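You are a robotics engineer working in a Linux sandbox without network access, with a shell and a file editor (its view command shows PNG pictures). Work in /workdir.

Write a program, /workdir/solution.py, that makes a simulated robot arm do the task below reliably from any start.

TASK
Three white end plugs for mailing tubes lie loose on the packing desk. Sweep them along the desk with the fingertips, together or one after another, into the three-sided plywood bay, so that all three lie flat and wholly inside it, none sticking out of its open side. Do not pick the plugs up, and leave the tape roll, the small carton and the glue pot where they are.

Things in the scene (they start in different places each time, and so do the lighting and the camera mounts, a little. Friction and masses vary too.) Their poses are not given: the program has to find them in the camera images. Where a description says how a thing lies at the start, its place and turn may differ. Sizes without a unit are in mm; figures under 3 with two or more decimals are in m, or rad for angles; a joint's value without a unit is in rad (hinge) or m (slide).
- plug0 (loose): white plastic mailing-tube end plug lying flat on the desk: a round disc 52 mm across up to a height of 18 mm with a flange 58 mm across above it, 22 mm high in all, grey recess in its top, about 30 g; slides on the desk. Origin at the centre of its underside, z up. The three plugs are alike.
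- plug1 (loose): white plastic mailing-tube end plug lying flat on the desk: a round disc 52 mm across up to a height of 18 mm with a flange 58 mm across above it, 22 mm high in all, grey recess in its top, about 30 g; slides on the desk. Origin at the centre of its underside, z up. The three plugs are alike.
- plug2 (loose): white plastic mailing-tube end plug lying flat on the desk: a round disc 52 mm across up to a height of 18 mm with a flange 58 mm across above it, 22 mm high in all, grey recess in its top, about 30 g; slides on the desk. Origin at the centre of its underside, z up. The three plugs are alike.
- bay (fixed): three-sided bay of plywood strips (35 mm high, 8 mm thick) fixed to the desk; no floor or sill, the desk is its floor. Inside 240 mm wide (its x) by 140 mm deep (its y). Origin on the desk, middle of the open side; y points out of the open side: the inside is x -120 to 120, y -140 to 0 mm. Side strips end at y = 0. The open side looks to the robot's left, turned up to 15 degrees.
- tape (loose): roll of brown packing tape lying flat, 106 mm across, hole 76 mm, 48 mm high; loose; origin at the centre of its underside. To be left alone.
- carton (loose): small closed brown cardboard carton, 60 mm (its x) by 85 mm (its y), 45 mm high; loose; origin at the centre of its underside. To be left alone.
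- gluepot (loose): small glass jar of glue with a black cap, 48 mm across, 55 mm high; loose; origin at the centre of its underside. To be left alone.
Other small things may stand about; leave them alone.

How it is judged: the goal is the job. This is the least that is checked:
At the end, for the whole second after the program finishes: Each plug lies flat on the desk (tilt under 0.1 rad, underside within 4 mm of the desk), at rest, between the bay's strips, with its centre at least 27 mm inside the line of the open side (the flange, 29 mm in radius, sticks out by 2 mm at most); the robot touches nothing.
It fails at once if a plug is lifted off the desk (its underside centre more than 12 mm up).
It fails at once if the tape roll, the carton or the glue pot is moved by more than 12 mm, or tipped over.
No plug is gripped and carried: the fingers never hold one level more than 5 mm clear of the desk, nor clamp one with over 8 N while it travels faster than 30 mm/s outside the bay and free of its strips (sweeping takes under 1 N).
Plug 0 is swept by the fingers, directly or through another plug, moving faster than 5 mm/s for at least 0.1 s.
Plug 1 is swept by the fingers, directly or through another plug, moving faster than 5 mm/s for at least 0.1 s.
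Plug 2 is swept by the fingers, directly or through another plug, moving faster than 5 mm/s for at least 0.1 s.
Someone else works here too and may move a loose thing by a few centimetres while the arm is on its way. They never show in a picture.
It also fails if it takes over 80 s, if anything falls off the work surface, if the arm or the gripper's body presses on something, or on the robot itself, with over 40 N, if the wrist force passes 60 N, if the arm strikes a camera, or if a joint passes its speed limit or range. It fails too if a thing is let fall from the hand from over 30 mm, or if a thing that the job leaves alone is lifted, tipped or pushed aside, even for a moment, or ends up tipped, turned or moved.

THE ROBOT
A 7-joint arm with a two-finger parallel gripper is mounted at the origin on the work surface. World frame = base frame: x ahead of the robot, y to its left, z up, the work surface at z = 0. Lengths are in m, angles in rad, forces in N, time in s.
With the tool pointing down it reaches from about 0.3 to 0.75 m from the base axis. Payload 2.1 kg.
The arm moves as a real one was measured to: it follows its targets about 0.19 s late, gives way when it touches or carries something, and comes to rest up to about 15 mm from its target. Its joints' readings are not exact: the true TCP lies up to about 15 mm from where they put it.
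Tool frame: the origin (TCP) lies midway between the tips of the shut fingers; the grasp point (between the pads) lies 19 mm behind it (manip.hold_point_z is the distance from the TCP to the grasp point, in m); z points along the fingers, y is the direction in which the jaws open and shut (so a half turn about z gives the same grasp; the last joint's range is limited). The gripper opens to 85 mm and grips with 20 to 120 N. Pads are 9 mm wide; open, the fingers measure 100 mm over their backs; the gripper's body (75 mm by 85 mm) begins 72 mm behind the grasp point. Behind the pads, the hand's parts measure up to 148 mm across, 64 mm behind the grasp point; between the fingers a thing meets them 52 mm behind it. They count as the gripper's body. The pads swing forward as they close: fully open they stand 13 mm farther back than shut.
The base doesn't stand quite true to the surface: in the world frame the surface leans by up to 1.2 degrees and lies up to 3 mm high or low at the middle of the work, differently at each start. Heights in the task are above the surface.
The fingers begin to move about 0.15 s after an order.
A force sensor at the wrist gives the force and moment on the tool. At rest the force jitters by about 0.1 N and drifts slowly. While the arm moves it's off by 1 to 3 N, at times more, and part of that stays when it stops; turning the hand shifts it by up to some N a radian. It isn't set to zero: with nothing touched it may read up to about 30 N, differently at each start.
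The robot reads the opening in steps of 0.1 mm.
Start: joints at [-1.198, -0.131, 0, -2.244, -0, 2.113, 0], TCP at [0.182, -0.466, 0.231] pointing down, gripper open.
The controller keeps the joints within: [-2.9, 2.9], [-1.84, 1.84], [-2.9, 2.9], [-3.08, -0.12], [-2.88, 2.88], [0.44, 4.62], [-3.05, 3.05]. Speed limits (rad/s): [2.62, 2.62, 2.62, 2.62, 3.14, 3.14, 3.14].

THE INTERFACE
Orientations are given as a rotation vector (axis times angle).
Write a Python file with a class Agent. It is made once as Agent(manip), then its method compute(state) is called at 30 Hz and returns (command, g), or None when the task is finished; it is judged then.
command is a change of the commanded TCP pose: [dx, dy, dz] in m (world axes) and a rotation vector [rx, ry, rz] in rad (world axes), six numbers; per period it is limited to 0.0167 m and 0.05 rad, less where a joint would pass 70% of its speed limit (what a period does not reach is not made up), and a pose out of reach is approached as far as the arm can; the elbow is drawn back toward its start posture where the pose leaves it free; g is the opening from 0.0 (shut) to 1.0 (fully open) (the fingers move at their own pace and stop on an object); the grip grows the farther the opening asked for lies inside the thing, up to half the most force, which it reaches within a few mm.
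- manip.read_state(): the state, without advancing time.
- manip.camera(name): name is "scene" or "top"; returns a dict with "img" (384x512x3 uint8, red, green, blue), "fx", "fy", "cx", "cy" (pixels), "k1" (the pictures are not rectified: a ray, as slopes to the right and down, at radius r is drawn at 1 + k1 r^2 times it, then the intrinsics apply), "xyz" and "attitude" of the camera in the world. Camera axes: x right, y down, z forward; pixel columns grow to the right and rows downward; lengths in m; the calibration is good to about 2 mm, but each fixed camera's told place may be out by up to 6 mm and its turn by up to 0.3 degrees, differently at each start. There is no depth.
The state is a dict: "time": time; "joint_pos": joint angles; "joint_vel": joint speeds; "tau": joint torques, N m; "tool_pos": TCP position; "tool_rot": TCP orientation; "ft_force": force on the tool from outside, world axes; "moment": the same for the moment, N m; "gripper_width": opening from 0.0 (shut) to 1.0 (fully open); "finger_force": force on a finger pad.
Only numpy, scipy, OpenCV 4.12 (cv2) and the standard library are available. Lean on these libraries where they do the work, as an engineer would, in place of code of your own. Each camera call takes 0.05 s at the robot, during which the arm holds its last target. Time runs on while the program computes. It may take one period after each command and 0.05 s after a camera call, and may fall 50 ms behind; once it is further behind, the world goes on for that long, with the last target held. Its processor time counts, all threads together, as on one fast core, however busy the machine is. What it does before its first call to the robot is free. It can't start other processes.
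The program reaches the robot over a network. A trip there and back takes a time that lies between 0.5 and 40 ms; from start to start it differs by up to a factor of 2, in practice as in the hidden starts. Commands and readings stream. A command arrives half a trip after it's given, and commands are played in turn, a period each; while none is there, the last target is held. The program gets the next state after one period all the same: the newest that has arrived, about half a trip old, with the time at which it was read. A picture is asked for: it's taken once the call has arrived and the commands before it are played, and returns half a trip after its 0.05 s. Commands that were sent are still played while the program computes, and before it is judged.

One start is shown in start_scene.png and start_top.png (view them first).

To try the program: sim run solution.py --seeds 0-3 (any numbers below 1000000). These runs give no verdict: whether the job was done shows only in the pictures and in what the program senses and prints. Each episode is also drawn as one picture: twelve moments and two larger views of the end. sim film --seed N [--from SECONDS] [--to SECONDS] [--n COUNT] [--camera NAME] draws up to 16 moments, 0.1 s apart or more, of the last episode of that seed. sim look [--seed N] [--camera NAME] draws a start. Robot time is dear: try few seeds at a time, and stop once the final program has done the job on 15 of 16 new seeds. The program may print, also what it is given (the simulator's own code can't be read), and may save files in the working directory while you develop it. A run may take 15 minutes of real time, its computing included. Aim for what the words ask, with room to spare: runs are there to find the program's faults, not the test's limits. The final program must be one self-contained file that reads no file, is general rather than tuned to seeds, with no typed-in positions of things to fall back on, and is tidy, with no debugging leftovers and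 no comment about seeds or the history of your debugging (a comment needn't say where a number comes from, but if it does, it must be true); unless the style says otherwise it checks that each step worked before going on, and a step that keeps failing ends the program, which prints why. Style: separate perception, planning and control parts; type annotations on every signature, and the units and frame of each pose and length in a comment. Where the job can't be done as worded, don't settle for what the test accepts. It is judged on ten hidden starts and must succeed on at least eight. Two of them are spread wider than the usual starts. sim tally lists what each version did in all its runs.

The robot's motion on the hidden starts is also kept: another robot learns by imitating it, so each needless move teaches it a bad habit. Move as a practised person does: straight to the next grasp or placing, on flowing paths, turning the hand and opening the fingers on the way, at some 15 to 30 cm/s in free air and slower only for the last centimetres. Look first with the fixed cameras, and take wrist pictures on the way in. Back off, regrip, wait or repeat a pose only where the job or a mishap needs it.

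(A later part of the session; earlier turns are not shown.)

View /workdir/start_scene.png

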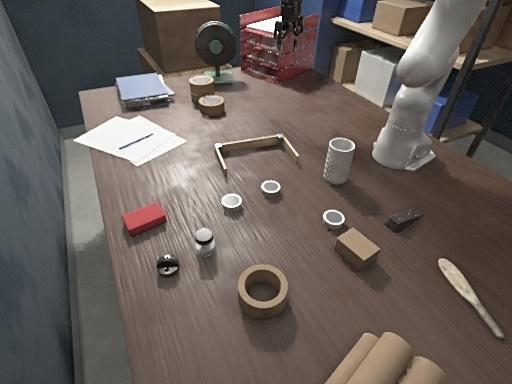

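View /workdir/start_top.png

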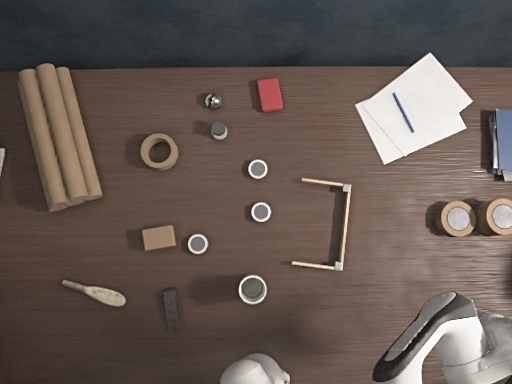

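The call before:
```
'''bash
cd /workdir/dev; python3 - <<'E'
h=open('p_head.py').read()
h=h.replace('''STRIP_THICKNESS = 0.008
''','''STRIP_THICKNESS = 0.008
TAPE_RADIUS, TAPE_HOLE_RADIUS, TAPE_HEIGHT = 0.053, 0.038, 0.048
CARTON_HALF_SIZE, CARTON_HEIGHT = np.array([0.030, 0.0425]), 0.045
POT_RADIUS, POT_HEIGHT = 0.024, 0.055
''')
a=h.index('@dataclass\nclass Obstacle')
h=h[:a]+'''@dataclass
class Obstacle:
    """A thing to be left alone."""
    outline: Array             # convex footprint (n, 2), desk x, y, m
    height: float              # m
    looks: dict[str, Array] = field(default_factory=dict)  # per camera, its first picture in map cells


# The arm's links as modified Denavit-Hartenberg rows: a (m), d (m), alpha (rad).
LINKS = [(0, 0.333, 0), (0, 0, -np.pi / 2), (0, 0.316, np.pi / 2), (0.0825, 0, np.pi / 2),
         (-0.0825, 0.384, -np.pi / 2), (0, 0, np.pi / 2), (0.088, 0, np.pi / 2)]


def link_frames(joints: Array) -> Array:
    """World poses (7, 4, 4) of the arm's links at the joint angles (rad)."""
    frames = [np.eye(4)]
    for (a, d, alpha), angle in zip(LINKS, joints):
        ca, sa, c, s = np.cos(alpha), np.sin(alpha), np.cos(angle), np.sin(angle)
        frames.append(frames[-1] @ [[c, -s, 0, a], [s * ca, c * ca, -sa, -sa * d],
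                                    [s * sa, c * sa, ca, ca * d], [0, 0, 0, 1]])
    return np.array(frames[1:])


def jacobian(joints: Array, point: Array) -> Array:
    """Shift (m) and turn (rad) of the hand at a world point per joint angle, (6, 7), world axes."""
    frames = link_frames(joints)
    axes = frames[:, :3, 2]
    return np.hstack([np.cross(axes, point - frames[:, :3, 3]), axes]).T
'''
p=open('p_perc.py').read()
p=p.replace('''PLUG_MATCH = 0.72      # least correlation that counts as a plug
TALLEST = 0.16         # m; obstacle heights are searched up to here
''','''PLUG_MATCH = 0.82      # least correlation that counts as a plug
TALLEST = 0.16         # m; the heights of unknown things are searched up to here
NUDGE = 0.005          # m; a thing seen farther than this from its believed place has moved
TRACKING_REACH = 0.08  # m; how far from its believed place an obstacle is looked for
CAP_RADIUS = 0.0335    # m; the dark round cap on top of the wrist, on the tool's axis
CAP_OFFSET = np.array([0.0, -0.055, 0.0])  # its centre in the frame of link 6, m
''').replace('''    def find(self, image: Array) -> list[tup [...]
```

View /workdir/dev/a.png

View /workdir/dev/b.png

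```text
0 [286.5   8.9 116.   16.9] [(27, array([-68., -82.])), (29, array([ -89., -104.])), (16, array([ -88., -104.]))] 0.055
1 [281.5   8.6 116.6  16.2] [(24, array([  2., -55.])), (24, array([-63., -77.])), (24, array([-91., -77.]))] 0.055
2 [269.3   6.7 108.7  14.6] [(27, array([-56., -80.])), (38, array([ -95., -102.])), (24, array([ -92., -102.]))] 0.055
3 [235.3   6.5 115.8  15.4] [(46, array([-71., -88.])), (24, array([-96., -88.])), (24, array([-96., -88.]))] 0.055
4 [275.9   7.3 113.8  16. ] [(27, array([-75., -80.])), (46, array([ -84., -102.])), (24, array([-102., -102.]))] 0.055
5 [248.5   7.  110.7  16.4] [(27, array([-126., -118.])), (46, array([-97., -96.])), (5, array([-121.,  -96.]))] 0.055
6 [243.3   7.  116.4  17.3] [(27, array([-65., -69.])), (21, array([-107., -113.])), (27, array([-95., -91.]))] 0.055
7 [254.8   5.7 109.8  17.1] [(27, array([-103., -120.])), (23, array([-27., -98.])), (12, array([-98., -98.]))] 0.055
8 [277.1   6.6 122.   19.1] [(24, array([-69., -82.])), (18, array([-123.,  -82.]))] 0.07
9 [279.6   7.8 119.3  17.4] [(27, array([ -68., -104.])), (46, array([-97., -82.])), (16, array([ 44., -82.]))] 0.055
10 [263.1   8.  121.7  17.7] [(24, array([ -52., -100.])), (27, array([-100.,  -78.])), (34, array([ -88., -100.]))] 0.055
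11 [265.3   7.6 124.6  16.9] [(27, array([-82., -81.])), (41, array([ -60., -103.])), (6, array([-107., -103.]))] 0.055
12 [282.9   7.2 118.4  18.1] [(12, array([ 42., 103.])), (46, array([ 96., 103.])), (5, array([-30.,  81.]))] 0.055
13 [256.1   6.8 111.   15.9] [(27, array([-60., -75.])), (21, array([-58., -75.])), (8, array([-68., -97.]))] 0.055
14 [242.9   7.4 109.5  15.9] [(27, array([-103., -102.])), (34, array([-109., -102.])), (24, array([-101.,  -80.]))] 0.055
15 [247.7   8.  117.5  16.6] [(27, array([-96., -81.])), (46, array([-102., -103.])), (24, array([ -79., -103.]))] 0.055
```

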